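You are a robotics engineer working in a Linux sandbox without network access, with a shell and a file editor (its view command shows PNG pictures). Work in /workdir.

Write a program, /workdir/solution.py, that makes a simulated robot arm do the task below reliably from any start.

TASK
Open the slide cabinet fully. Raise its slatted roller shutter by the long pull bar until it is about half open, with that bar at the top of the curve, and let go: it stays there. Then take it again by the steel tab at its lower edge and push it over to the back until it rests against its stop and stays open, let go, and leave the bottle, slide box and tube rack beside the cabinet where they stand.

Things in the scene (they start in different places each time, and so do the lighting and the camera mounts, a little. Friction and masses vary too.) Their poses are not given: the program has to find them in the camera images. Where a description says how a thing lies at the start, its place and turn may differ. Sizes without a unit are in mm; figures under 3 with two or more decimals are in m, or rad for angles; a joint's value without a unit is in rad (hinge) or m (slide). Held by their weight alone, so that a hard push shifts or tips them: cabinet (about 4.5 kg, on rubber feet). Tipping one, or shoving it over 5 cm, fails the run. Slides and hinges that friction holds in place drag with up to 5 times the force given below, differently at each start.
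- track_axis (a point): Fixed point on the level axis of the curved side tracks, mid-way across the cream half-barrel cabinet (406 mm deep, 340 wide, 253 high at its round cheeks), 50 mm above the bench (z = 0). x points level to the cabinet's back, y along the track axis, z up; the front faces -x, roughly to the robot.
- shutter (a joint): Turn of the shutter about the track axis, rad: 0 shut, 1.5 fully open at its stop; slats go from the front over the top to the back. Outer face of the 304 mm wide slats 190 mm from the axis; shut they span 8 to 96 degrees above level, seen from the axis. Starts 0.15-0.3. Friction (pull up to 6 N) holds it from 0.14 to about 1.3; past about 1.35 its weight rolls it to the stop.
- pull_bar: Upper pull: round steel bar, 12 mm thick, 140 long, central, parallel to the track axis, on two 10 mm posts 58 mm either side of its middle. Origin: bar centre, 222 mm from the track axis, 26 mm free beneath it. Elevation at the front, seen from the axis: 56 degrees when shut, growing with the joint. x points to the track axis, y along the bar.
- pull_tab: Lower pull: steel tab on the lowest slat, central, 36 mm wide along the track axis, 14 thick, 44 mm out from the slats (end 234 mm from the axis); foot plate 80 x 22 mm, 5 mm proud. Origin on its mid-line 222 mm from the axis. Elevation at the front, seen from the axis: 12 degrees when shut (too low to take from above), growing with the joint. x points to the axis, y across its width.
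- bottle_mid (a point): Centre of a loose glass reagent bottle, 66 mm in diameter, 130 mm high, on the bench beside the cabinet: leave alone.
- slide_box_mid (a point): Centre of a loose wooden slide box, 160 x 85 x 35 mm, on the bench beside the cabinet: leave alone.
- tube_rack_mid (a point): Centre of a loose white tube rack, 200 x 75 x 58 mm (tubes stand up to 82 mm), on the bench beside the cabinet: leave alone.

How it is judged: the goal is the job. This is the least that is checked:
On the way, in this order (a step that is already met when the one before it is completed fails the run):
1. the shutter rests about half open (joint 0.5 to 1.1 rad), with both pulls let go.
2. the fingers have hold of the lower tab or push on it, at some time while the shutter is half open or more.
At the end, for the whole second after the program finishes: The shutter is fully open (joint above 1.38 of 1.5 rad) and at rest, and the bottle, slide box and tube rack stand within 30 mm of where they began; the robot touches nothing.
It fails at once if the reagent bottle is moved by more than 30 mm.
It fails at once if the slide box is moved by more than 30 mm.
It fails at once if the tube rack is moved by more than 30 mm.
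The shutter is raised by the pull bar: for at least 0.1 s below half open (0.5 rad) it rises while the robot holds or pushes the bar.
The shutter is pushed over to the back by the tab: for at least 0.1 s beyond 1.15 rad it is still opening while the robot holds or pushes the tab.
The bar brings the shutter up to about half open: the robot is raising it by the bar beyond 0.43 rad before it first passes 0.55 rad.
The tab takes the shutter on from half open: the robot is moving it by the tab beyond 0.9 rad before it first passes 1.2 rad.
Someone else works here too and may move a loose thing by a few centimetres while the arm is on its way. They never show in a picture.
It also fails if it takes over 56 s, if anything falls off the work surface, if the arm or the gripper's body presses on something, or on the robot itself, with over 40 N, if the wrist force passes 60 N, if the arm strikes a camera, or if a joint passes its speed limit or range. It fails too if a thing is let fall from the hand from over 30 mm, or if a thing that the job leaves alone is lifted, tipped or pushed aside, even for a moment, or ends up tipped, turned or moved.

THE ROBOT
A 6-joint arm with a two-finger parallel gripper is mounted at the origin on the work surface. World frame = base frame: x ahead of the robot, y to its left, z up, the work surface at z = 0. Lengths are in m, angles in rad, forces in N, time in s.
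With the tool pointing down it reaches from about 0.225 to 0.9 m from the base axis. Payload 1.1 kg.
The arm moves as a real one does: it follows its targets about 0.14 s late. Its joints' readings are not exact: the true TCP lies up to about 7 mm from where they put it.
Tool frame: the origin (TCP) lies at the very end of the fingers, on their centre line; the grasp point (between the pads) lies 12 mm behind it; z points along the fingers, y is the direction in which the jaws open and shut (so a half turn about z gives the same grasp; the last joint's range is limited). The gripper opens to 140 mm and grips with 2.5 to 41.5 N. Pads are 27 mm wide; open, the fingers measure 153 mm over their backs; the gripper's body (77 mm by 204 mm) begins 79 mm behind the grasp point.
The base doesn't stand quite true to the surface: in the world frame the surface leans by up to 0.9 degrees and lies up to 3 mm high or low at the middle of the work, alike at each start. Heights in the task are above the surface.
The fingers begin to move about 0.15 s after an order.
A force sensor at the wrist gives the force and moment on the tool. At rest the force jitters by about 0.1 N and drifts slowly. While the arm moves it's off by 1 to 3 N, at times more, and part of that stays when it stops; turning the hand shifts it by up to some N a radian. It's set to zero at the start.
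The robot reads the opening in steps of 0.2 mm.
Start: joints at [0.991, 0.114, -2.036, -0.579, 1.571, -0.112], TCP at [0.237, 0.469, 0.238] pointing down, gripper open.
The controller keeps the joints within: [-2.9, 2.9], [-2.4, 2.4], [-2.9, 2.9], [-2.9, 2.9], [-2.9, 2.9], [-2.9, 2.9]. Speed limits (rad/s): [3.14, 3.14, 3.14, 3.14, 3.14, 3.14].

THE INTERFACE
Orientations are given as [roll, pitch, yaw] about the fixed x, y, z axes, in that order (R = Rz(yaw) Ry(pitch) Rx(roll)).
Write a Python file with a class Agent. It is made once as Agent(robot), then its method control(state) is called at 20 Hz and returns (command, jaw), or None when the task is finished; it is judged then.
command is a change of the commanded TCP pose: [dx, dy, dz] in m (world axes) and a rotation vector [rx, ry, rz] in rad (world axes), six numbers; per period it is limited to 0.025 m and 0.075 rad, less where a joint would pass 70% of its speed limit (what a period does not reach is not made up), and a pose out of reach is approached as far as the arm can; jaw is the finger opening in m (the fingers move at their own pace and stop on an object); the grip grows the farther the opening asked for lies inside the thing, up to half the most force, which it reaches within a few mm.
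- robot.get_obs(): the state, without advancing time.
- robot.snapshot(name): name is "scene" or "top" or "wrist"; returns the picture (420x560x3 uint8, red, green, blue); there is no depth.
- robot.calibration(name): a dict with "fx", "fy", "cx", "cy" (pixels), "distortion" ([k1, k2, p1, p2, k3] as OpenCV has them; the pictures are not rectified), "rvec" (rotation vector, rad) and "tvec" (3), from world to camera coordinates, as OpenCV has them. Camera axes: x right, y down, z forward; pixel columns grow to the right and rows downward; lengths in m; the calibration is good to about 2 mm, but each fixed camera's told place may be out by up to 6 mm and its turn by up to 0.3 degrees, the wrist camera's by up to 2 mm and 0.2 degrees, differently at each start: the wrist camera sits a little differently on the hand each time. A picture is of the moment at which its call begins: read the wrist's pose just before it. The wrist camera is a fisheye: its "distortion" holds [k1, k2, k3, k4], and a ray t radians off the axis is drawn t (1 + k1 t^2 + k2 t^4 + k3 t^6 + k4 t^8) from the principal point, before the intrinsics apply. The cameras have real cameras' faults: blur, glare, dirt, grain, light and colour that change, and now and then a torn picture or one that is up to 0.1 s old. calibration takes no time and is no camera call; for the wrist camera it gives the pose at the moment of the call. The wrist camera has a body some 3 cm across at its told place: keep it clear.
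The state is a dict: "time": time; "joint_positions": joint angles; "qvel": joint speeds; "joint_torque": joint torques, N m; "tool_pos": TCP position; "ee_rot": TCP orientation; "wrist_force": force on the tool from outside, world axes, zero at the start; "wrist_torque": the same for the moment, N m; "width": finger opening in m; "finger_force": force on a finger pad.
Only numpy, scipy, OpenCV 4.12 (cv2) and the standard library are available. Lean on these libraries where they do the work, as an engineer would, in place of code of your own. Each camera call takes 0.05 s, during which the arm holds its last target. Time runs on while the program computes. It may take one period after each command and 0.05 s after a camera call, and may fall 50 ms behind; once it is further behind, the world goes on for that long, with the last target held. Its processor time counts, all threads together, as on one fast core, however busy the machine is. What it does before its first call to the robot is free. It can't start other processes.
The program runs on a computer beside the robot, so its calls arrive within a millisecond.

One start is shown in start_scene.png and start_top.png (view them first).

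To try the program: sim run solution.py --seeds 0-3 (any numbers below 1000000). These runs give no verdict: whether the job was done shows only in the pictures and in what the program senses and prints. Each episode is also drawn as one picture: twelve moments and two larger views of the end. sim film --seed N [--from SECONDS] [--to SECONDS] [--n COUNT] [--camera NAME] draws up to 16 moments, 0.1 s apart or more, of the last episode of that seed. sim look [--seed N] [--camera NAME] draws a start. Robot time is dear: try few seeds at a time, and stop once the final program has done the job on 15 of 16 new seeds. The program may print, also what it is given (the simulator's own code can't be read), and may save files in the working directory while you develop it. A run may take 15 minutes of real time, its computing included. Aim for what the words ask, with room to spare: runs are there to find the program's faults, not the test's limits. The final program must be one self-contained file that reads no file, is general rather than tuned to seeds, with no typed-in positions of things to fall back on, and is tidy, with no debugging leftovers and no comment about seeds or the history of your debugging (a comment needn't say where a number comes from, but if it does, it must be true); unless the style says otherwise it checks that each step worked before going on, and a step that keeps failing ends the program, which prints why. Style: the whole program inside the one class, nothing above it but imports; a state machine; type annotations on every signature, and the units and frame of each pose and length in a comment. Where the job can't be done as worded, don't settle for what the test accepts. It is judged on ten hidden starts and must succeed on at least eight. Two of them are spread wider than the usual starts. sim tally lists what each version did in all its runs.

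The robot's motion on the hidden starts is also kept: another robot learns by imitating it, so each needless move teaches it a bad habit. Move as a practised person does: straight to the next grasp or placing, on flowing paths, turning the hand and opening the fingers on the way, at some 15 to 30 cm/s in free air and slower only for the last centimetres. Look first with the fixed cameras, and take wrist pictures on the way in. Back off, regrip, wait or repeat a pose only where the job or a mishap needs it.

View /workdir/start_scene.png

View /workdir/start_top.png

```bash
cd /workdir; ls -la; sim --help; nproc; python3 -V; python3 -c "import matplotlib"
```

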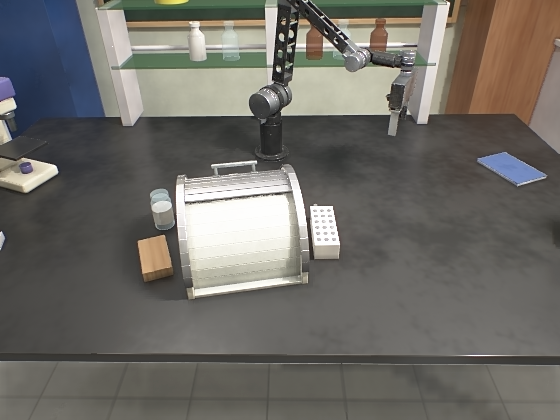

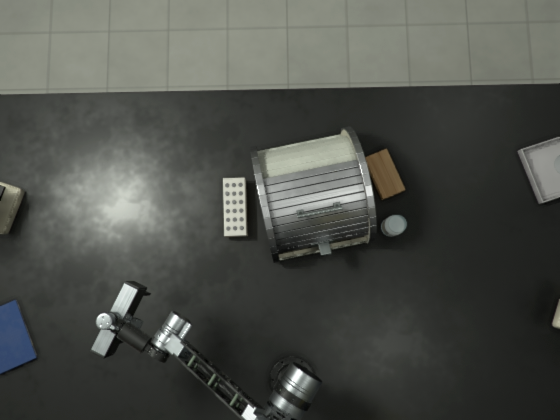

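```text
total 448
drwxr-xr-x  3 agent agent   4096 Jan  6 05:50 .
drwxr-xr-x 23 root  root    4096 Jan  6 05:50 ..
drwxr-xr-x  2 agent agent   4096 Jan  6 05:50 pics
-rw-r--r--  1 agent agent 223831 Jan  1  1970 start_scene.png
-rw-r--r--  1 agent agent 219569 Jan  1  1970 start_top.png
usage: sim [-h] {run,look,film,tally} ...

positional arguments:
  {run,look,film,tally}

options:
  -h, --help            show this help message and exit
4
Python 3.13.15
Traceback (most recent call last):
  File "<string>", line 1, in <module>
    import matplotlib
ModuleNotFoundError: No module named 'matplotlib'
```

```bash
cd /workdir; for c in run look film tally; do sim $c --help; done; sim tally; ls pics; pip list 2>/dev/null
```

```text
usage: sim run [-h] [--seeds SEEDS] [--film] program

positional arguments:
  program

options:
  -h, --help     show this help message and exit
  --seeds SEEDS
  --film
usage: sim look [-h] [--seed SEED] [--camera CAMERA]

options:
  -h, --help       show this help message and exit
  --seed SEED
  --camera CAMERA
usage: sim film [-h] [--seed SEED] [--from START] [--to STOP] [--n N]
                [--camera CAMERA]

options:
  -h, --help       show this help message and exit
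  --seed SEED
  --from START
  --to STOP
  --n N
  --camera CAMERA
usage: sim tally [-h] [program]

positional arguments:
  program

options:
  -h, --help  show this help message and exit
no runs yet
```

```bash
cd /workdir; mkdir -p data; cat > probe.py <<'E'
import numpy as np, cv2, pickle, os, time
class Agent:
    def __init__(s, robot):
        s.r=robot
    def control(s, st):
        d={'st':st}
        for n in ('scene','top','wrist'):
            d[n]=[s.r.snapshot(n) for _ in range(2)]; d[n+'_cal']=s.r.calibration(n)
        k=len([f for f in os.listdir('/workdir/data') if f.startswith('p')])
        pickle.dump(d,open(f'/workdir/data/p{k}_{os.getpid()}.pkl','wb'))
        print(k, st, {n:d[n+'_cal'] for n in ('scene','top','wrist')})
        return None
E
sim run probe.py --seeds 0-1; ls data pics
```

```text
seed 0: ran (1.6 s)
  peaks (forces smoothed over 0.04 s; joint_speed as a share of its limit): {'wrist_N': 0.02, 'joint_speed': 0.0}
  printed:
    1 {'time': 0.0, 'joint_positions': array([ 0.99099237,  0.11448601, -2.03696923, -0.57776357,  1.57080133,
           -0.11200466]), 'qvel': array([ 1.37583093e-03, -7.47539973e-04, -2.19291757e-03, -2.59283939e-04,
           -1.94461569e-03,  2.49901240e-05]), 'joint_torque': array([ 1.01570431e-01, -1.29950926e+01,  1.01428731e+01, -2.13536316e+00,
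           -3.27653415e-03,  2.74930000e-03]), 'tool_pos': array([0.23630287, 0.46793907, 0.23737374]), 'ee_rot': array([-3.14126407e+00,  2.87664637e-03,  1.10299750e+00]), 'wrist_force': array([0., 0., 0.]), 'wrist_torque': array([-6.94845687e-05, -9.77670080e-04,  5.91402799e-04]), 'finger_force': 0.0, 'width': 0.13959} {'scene': {'fx': 425.91499999999996, 'fy': 425.91499999999996, 'cx': 276.805, 'cy': 189.98749999999998, 'distortion': array([0., 0., 0., 0., 0.]), 'rvec': array([ 1.61594196,  1.71356931, -0.85223809]), 'tvec': array([-0.00817406, -0.20758625,  1.87881267])}, 'top': {'fx': 530.705, 'fy': 530.0866666666667, 'cx': 275.78999999999996, 'cy': 196.6783333333333, 'distortion': array([0., 0., 0., 0., 0.]), 'rvec': array([ 2.12902611, -2.14532831,  0.16613956]), 'tvec': array([0.02575582, 0.61233157, 1.76467639])}, 'wrist': {'fx': 133.4375, 'fy': 133.17499999999998, 'cx': 280.375, 'cy': 207.44375, 'distortion': array([ 0.1013, -0.0175,  0.    ,  0.    ]), 'rvec': array([-2.83386682,  0.67510758,  0.07982238]), 'tvec': array([0.01007094, 0.47999676, 0.53580545])}}
seed 1: ran (1.6 s)
  peaks (forces smoothed over 0.04 s; joint_speed as a share of its limit): {'wrist_N': 0.02, 'joint_speed': 0.0}
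  printed:
    0 {'time': 0.0, 'joint_positions': array([ 0.99099443,  0.1144879 , -2.0369721 , -0.57776562,  1.57080191,
           -0.11199922]), 'qvel': array([-0.0003667 ,  0.00048082, -0.00182127,  0.00068458,  0.0029043 ,
            0.00222366]), 'joint_torque': array([ 1.02999874e-01, -1.30037364e+01,  1.01461356e+01, -2.13438423e+00,
            4.00759327e-03,  6.25104634e-03]), 'tool_pos': array([0.23630135, 0.46793896, 0.23737172]), 'ee_rot': array([-3.14126320e+00,  2.87927228e-03,  1.10299412e+00]), 'wrist_force': array([0., 0., 0.]), 'wrist_torque': array([0.01133175, 0.00755407, 0.00426993]), 'finger_force': 0.0, 'width': 0.13959} {'scene': {'fx': 425.91499999999996, 'fy': 425.91499999999996, 'cx': 276.805, 'cy': 189.98749999999998, 'distortion': array([0., 0., 0., 0., 0.]), 'rvec': array([ 1.62147419,  1.67599887, -0.85095462]), 'tvec': array([-0.03154743, -0.20533973,  1.8615487 ])}, 'top': {'fx': 530.705, 'fy': 530.0866666666667, 'cx': 275.78999999999996, 'cy': 196.6783333333333, 'distortion': array([0., 0., 0., 0., 0.]), 'rvec': array([ 2.10968096, -2.15385421,  0.16649405]), 'tvec': array([0.05124782, 0.6075945 , 1.78454988])}, 'wrist': {'fx': 133.4375, 'fy': 133.17499999999998, 'cx': 280.375, 'cy': 207.44375, 'distortion': array([ 0.1013, -0.0175,  0.    ,  0.    ]), 'rvec': array([-2.83386682,  0.67510758,  0.07982238]), 'tvec': array([0.01007086, 0.47999688, 0.53580493])}}
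2 run
data:
p0_898.pkl
p1_900.pkl

pics:
```

```bash
cd /workdir; cat > v.py <<'E'
import pickle,glob,cv2,numpy as np
from scipy.spatial.transform import Rotation as R
for f in sorted(glob.glob('data/p*.pkl')):
    d=pickle.load(open(f,'rb'))
    for n in ('scene','top','wrist'):
        c=d[n+'_cal']; Rm=R.from_rotvec(c['rvec']).as_matrix(); p=-Rm.T@c['tvec']; print(n,p,Rm[2])
    Rt=R.from_euler('xyz',d['st']['ee_rot']).as_matrix()
    print(Rt.T@(p-d['st']['tool_pos']), '\n',Rt.T@Rm.T)
    cv2.imwrite(f[:7]+'.png',np.vstack([np.hstack([d['scene'][0],d['top'][0],d['wrist'][0]]),np.hstack([cv2.resize(d['scene'][0][110:320,100:380],(840,630),interpolation=cv2.INTER_CUBIC),cv2.resize(d['top'][0][90:300,160:440],(840,630),interpolation=cv2.INTER_CUBIC)])])[...,::-1])
E
python3 v.py; for s in 2 3 4 5; do sim look --seed $s --camera top; done; ls . pics
```

View /workdir/data/p0.png

View /workdir/data/p1.png

```text
scene [1.63428975 0.06346646 0.91301273] [-0.8144304  -0.01432121 -0.5800845 ]
top [0.30832605 0.02635243 1.86028392] [ 0.16361444  0.00670128 -0.9865016 ]
wrist [0.25766813 0.53204695 0.4100226 ] [-0.10479327 -0.20662972 -0.9727911 ]
[ 0.06635777 -0.00989372 -0.17283941] 
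 [[ 2.08943741e-05 -9.73454216e-01 -2.28881823e-01]
 [ 9.99999999e-01  3.06519068e-05 -3.90762961e-05]
 [ 4.50546495e-05 -2.28881822e-01  9.73454216e-01]]
scene [1.63114916 0.08470329 0.95145872] [-0.80279534 -0.03628483 -0.5951496 ]
top [0.32602191 0.01587664 1.83933513] [ 0.15798439  0.00287179 -0.98743743]
wrist [0.25766807 0.53204698 0.41002313] [-0.10479327 -0.20662972 -0.9727911 ]
[ 0.06635748 -0.00989471 -0.17283775] 
 [[ 1.75107077e-05 -9.73453615e-01 -2.28884378e-01]
 [ 9.99999999e-01  2.75582010e-05 -4.07014356e-05]
 [ 4.59286014e-05 -2.28884377e-01  9.73453615e-01]]
picture: /workdir/pics/look_1.png
picture: /workdir/pics/look_2.png
picture: /workdir/pics/look_3.png
picture: /workdir/pics/look_4.png
.:
data
pics
probe.py
start_scene.png
start_top.png
v.py

pics:
look_1.png
look_2.png
look_3.png
look_4.png
```

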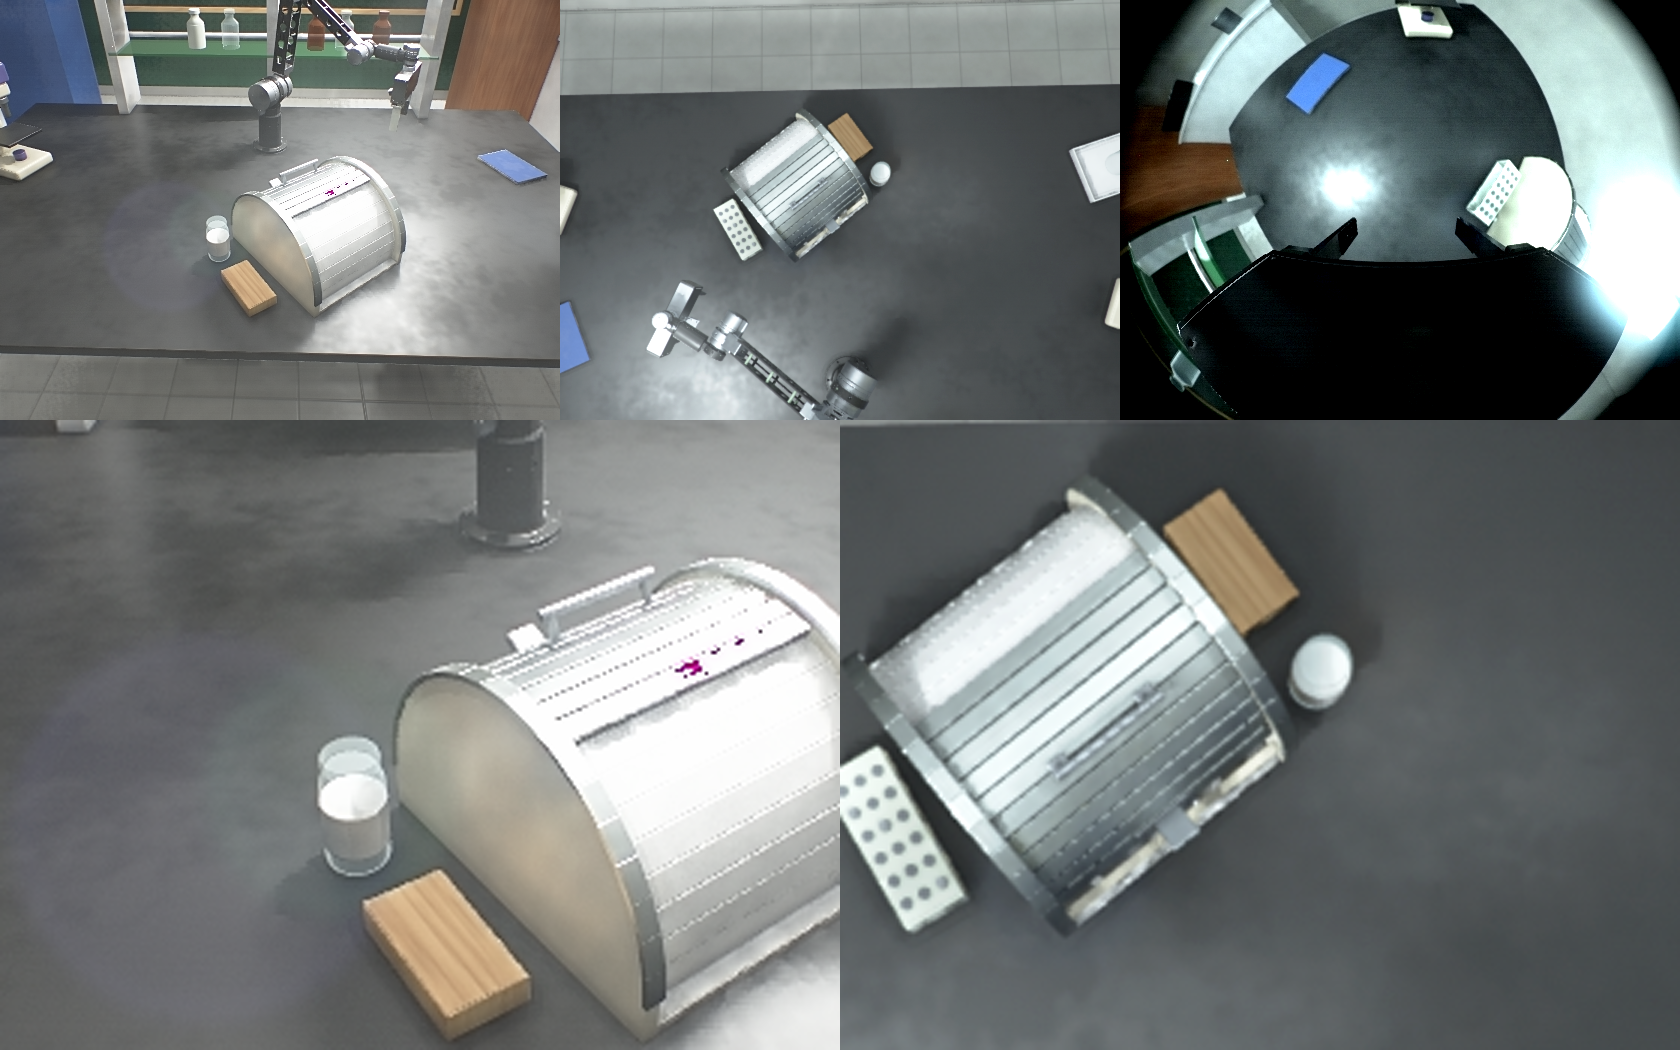

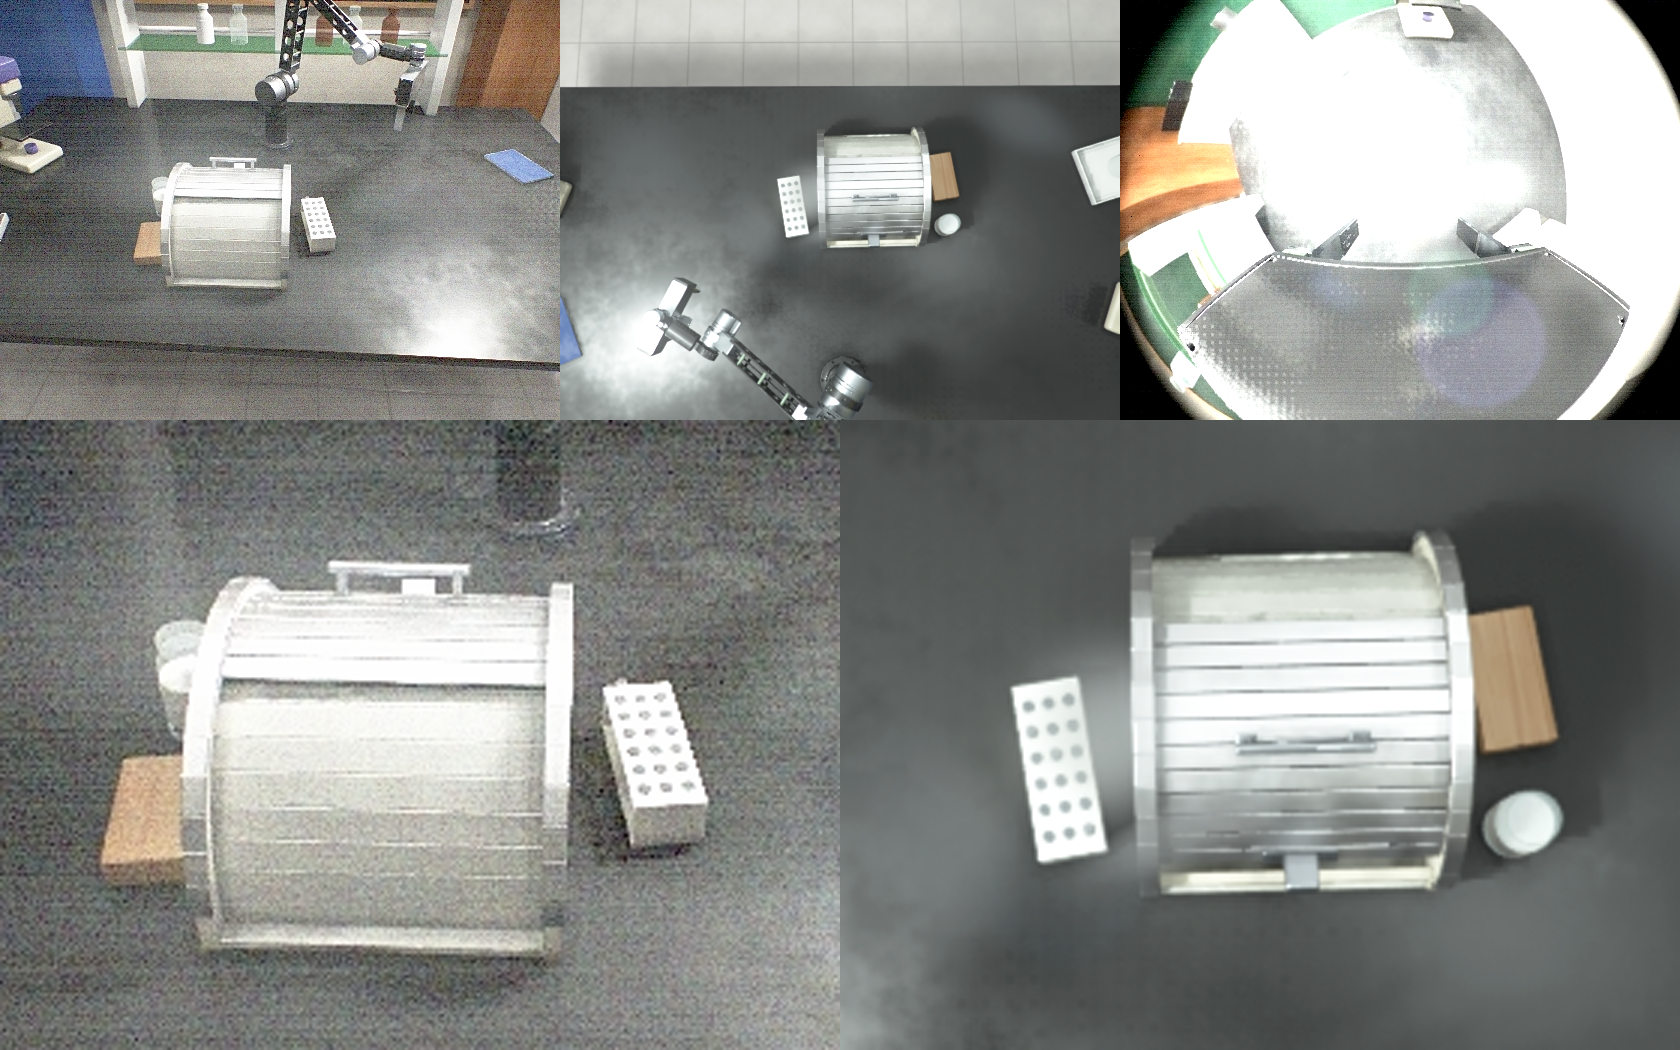

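```bash
cd /workdir; sed -i 's/print(k, st.*/print(k,os.getpid())/' probe.py; sim run probe.py --seeds 2-15 | grep -v peaks | tr '\n' ' '; cat > v.py <<'E'
import pickle,glob,cv2,numpy as np
fs=sorted(glob.glob('data/p*.pkl'))
D=[pickle.load(open(f,'rb')) for f in fs]; print(fs)
for n,sl in (('top',np.s_[60:340,110:470]),('scene',np.s_[90:370,100:460]),('wrist',np.s_[::2,::2])):
    cv2.imwrite(f'm_{n}.png',np.vstack([np.hstack([d[n][0][sl] for d in D[i:i+4]]) for i in range(0,16,4)])[...,::-1])
E
python3 v.py
```

View /workdir/m_top.png

View /workdir/m_scene.png

View /workdir/m_wrist.png

```text
seed 2: ran (1.6 s)   printed:     4 1824 seed 3: ran (1.6 s)   printed:     7 1825 seed 4: ran (1.6 s)   printed:     6 1823 seed 5: ran (1.6 s)   printed:     5 1826 seed 6: ran (1.6 s)   printed:     8 3131 seed 7: ran (1.6 s)   printed:     10 3134 seed 8: ran (1.6 s)   printed:     11 3136 seed 9: ran (1.6 s)   printed:     9 3140 seed 10: ran (1.6 s)   printed:     13 4439 seed 11: ran (1.6 s)   printed:     12 4442 seed 12: ran (1.6 s)   printed:     14 4445 seed 13: ran (1.6 s)   printed:     15 4448 seed 14: ran (1.6 s)   printed:     16 5698 seed 15: ran (1.6 s)   printed:     17 5701 14 run ['data/p0_898.pkl', 'data/p10_3134.pkl', 'data/p11_3136.pkl', 'data/p12_4442.pkl', 'data/p13_4439.pkl', 'data/p14_4445.pkl', 'data/p15_4448.pkl', 'data/p16_5698.pkl', 'data/p17_5701.pkl', 'data/p1_900.pkl', 'data/p4_1824.pkl', 'data/p5_1826.pkl', 'data/p6_1823.pkl', 'data/p7_1825.pkl', 'data/p8_3131.pkl', 'data/p9_3140.pkl']
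```

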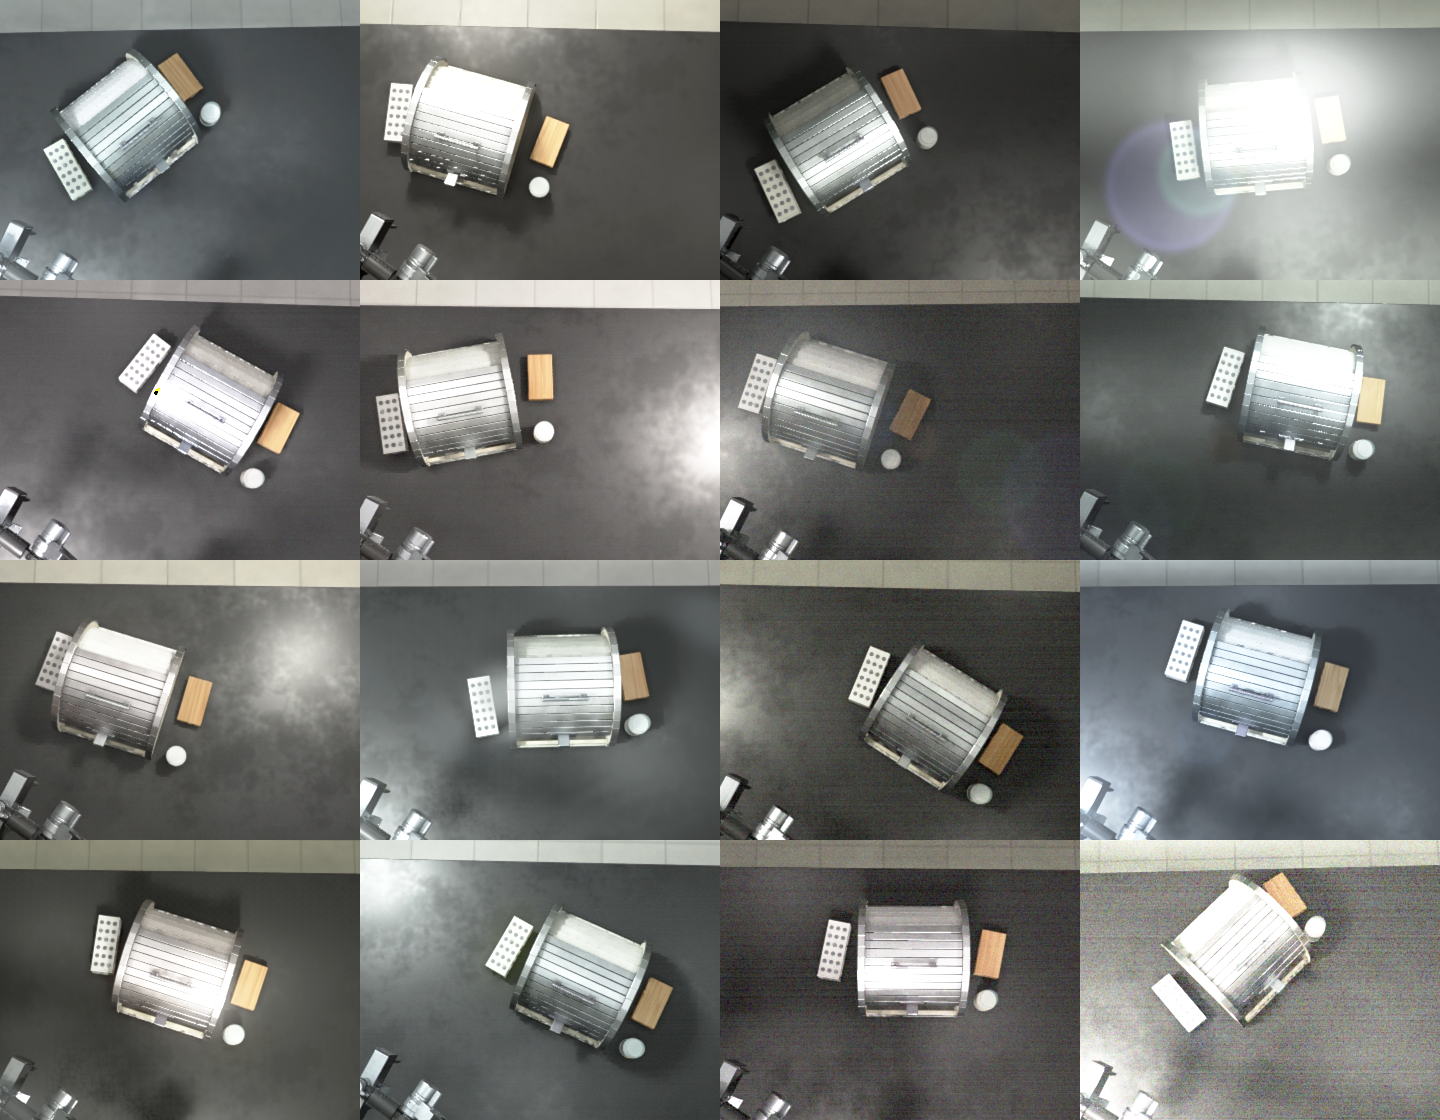

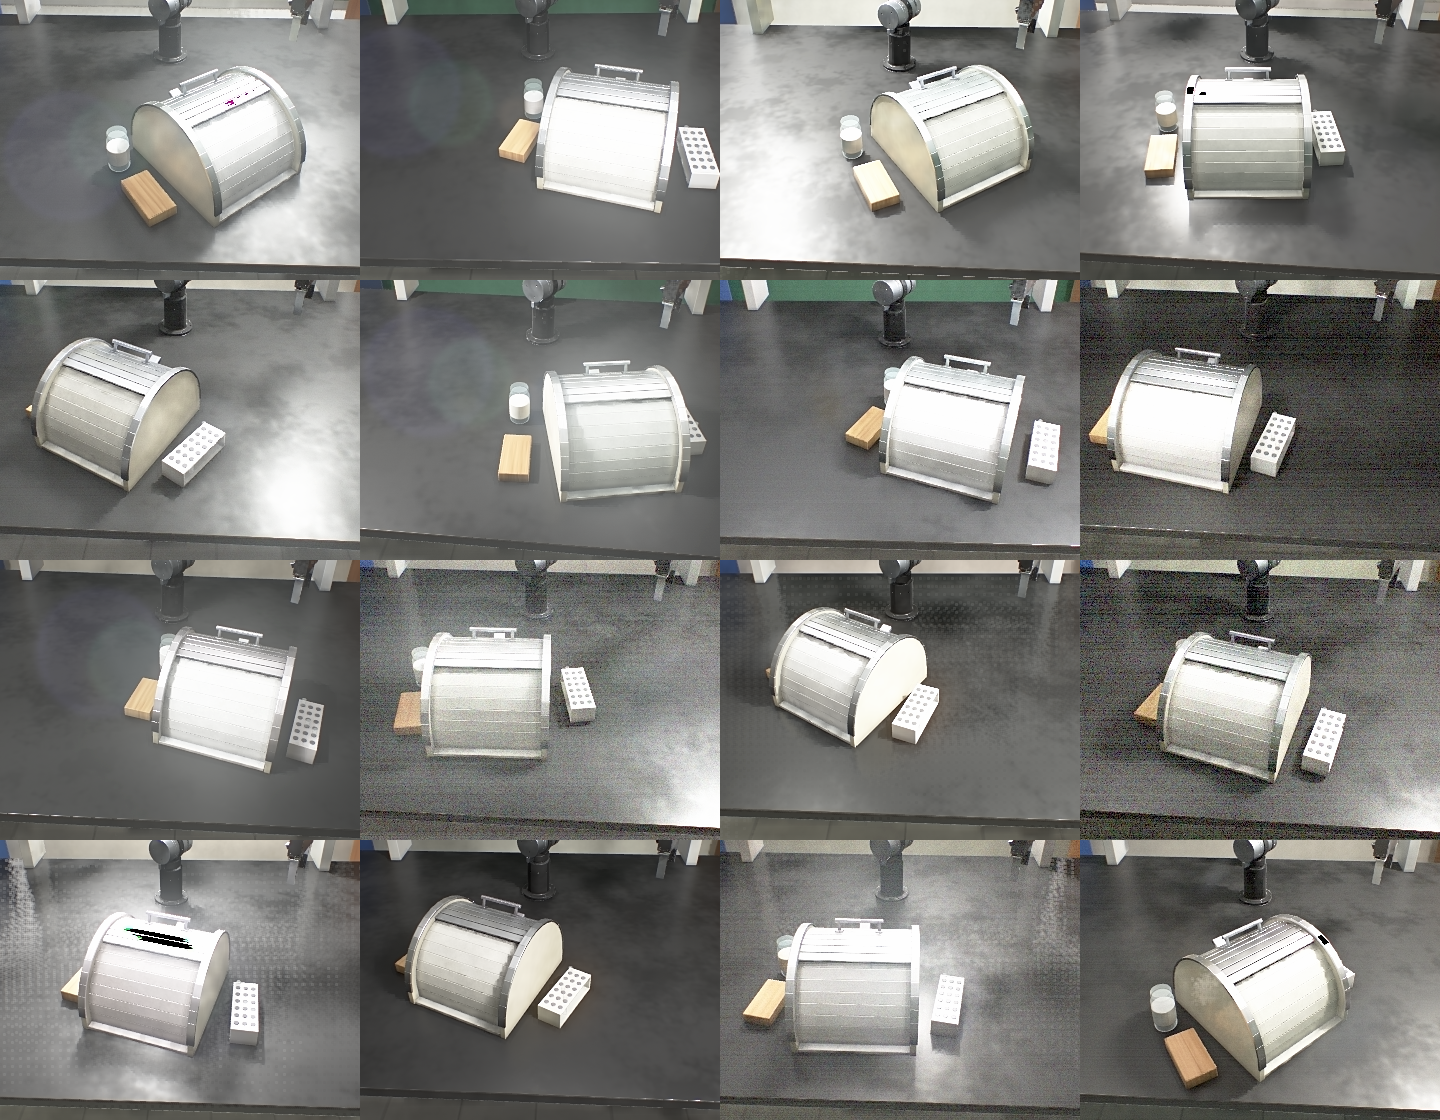

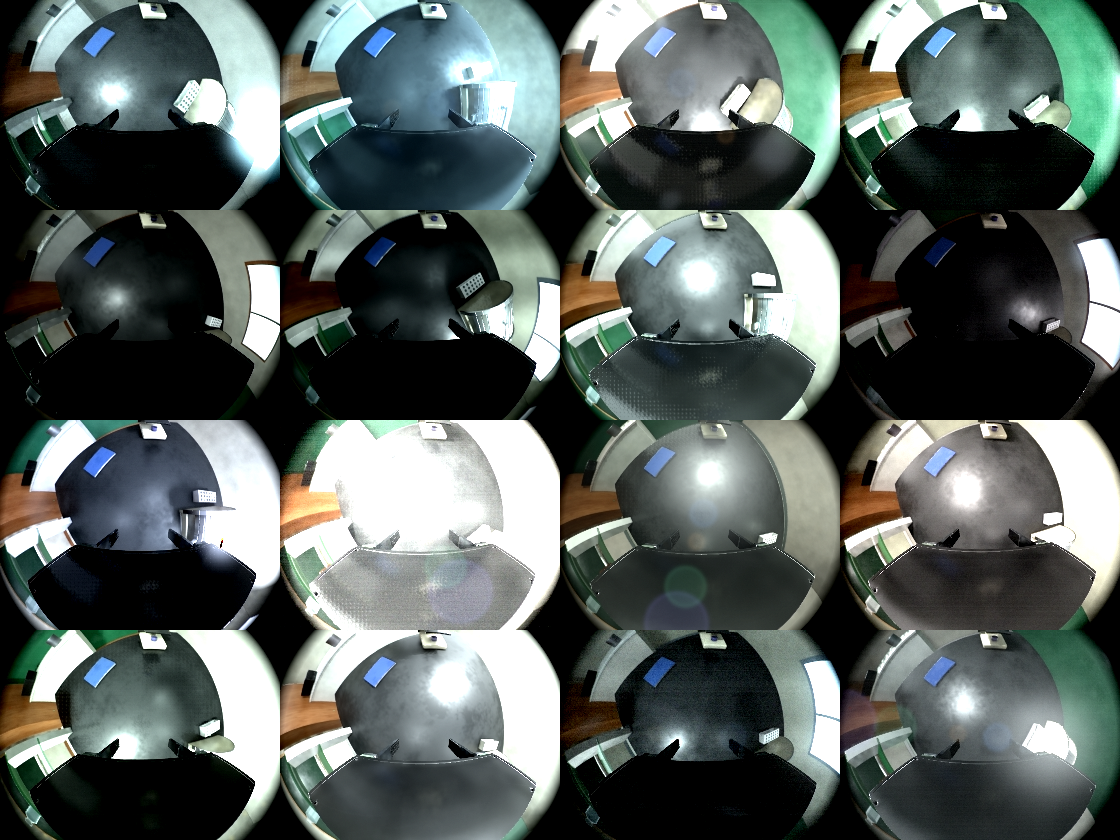

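```bash
cd /workdir; cat > v2.py <<'E'
import pickle,glob,cv2,numpy as np
fs=sorted(glob.glob('data/p*.pkl'))
D=[pickle.load(open(f,'rb')) for f in fs]
def crop(i,n,x,y,w=200,h=170): 
    im=np.mean(D[i][n],0).astype(np.uint8)
    return cv2.resize(im[y:y+h,x:x+w],None,fx=4,fy=4,interpolation=cv2.INTER_CUBIC)
cv2.imwrite('z.png',np.vstack([np.hstack([crop(13,'scene',125,130),crop(5,'scene',265,155)]),np.hstack([crop(5,'top',110,95),crop(4,'top',220,95)])])[...,::-1])
E
python3 v2.py
```

View /workdir/z.png

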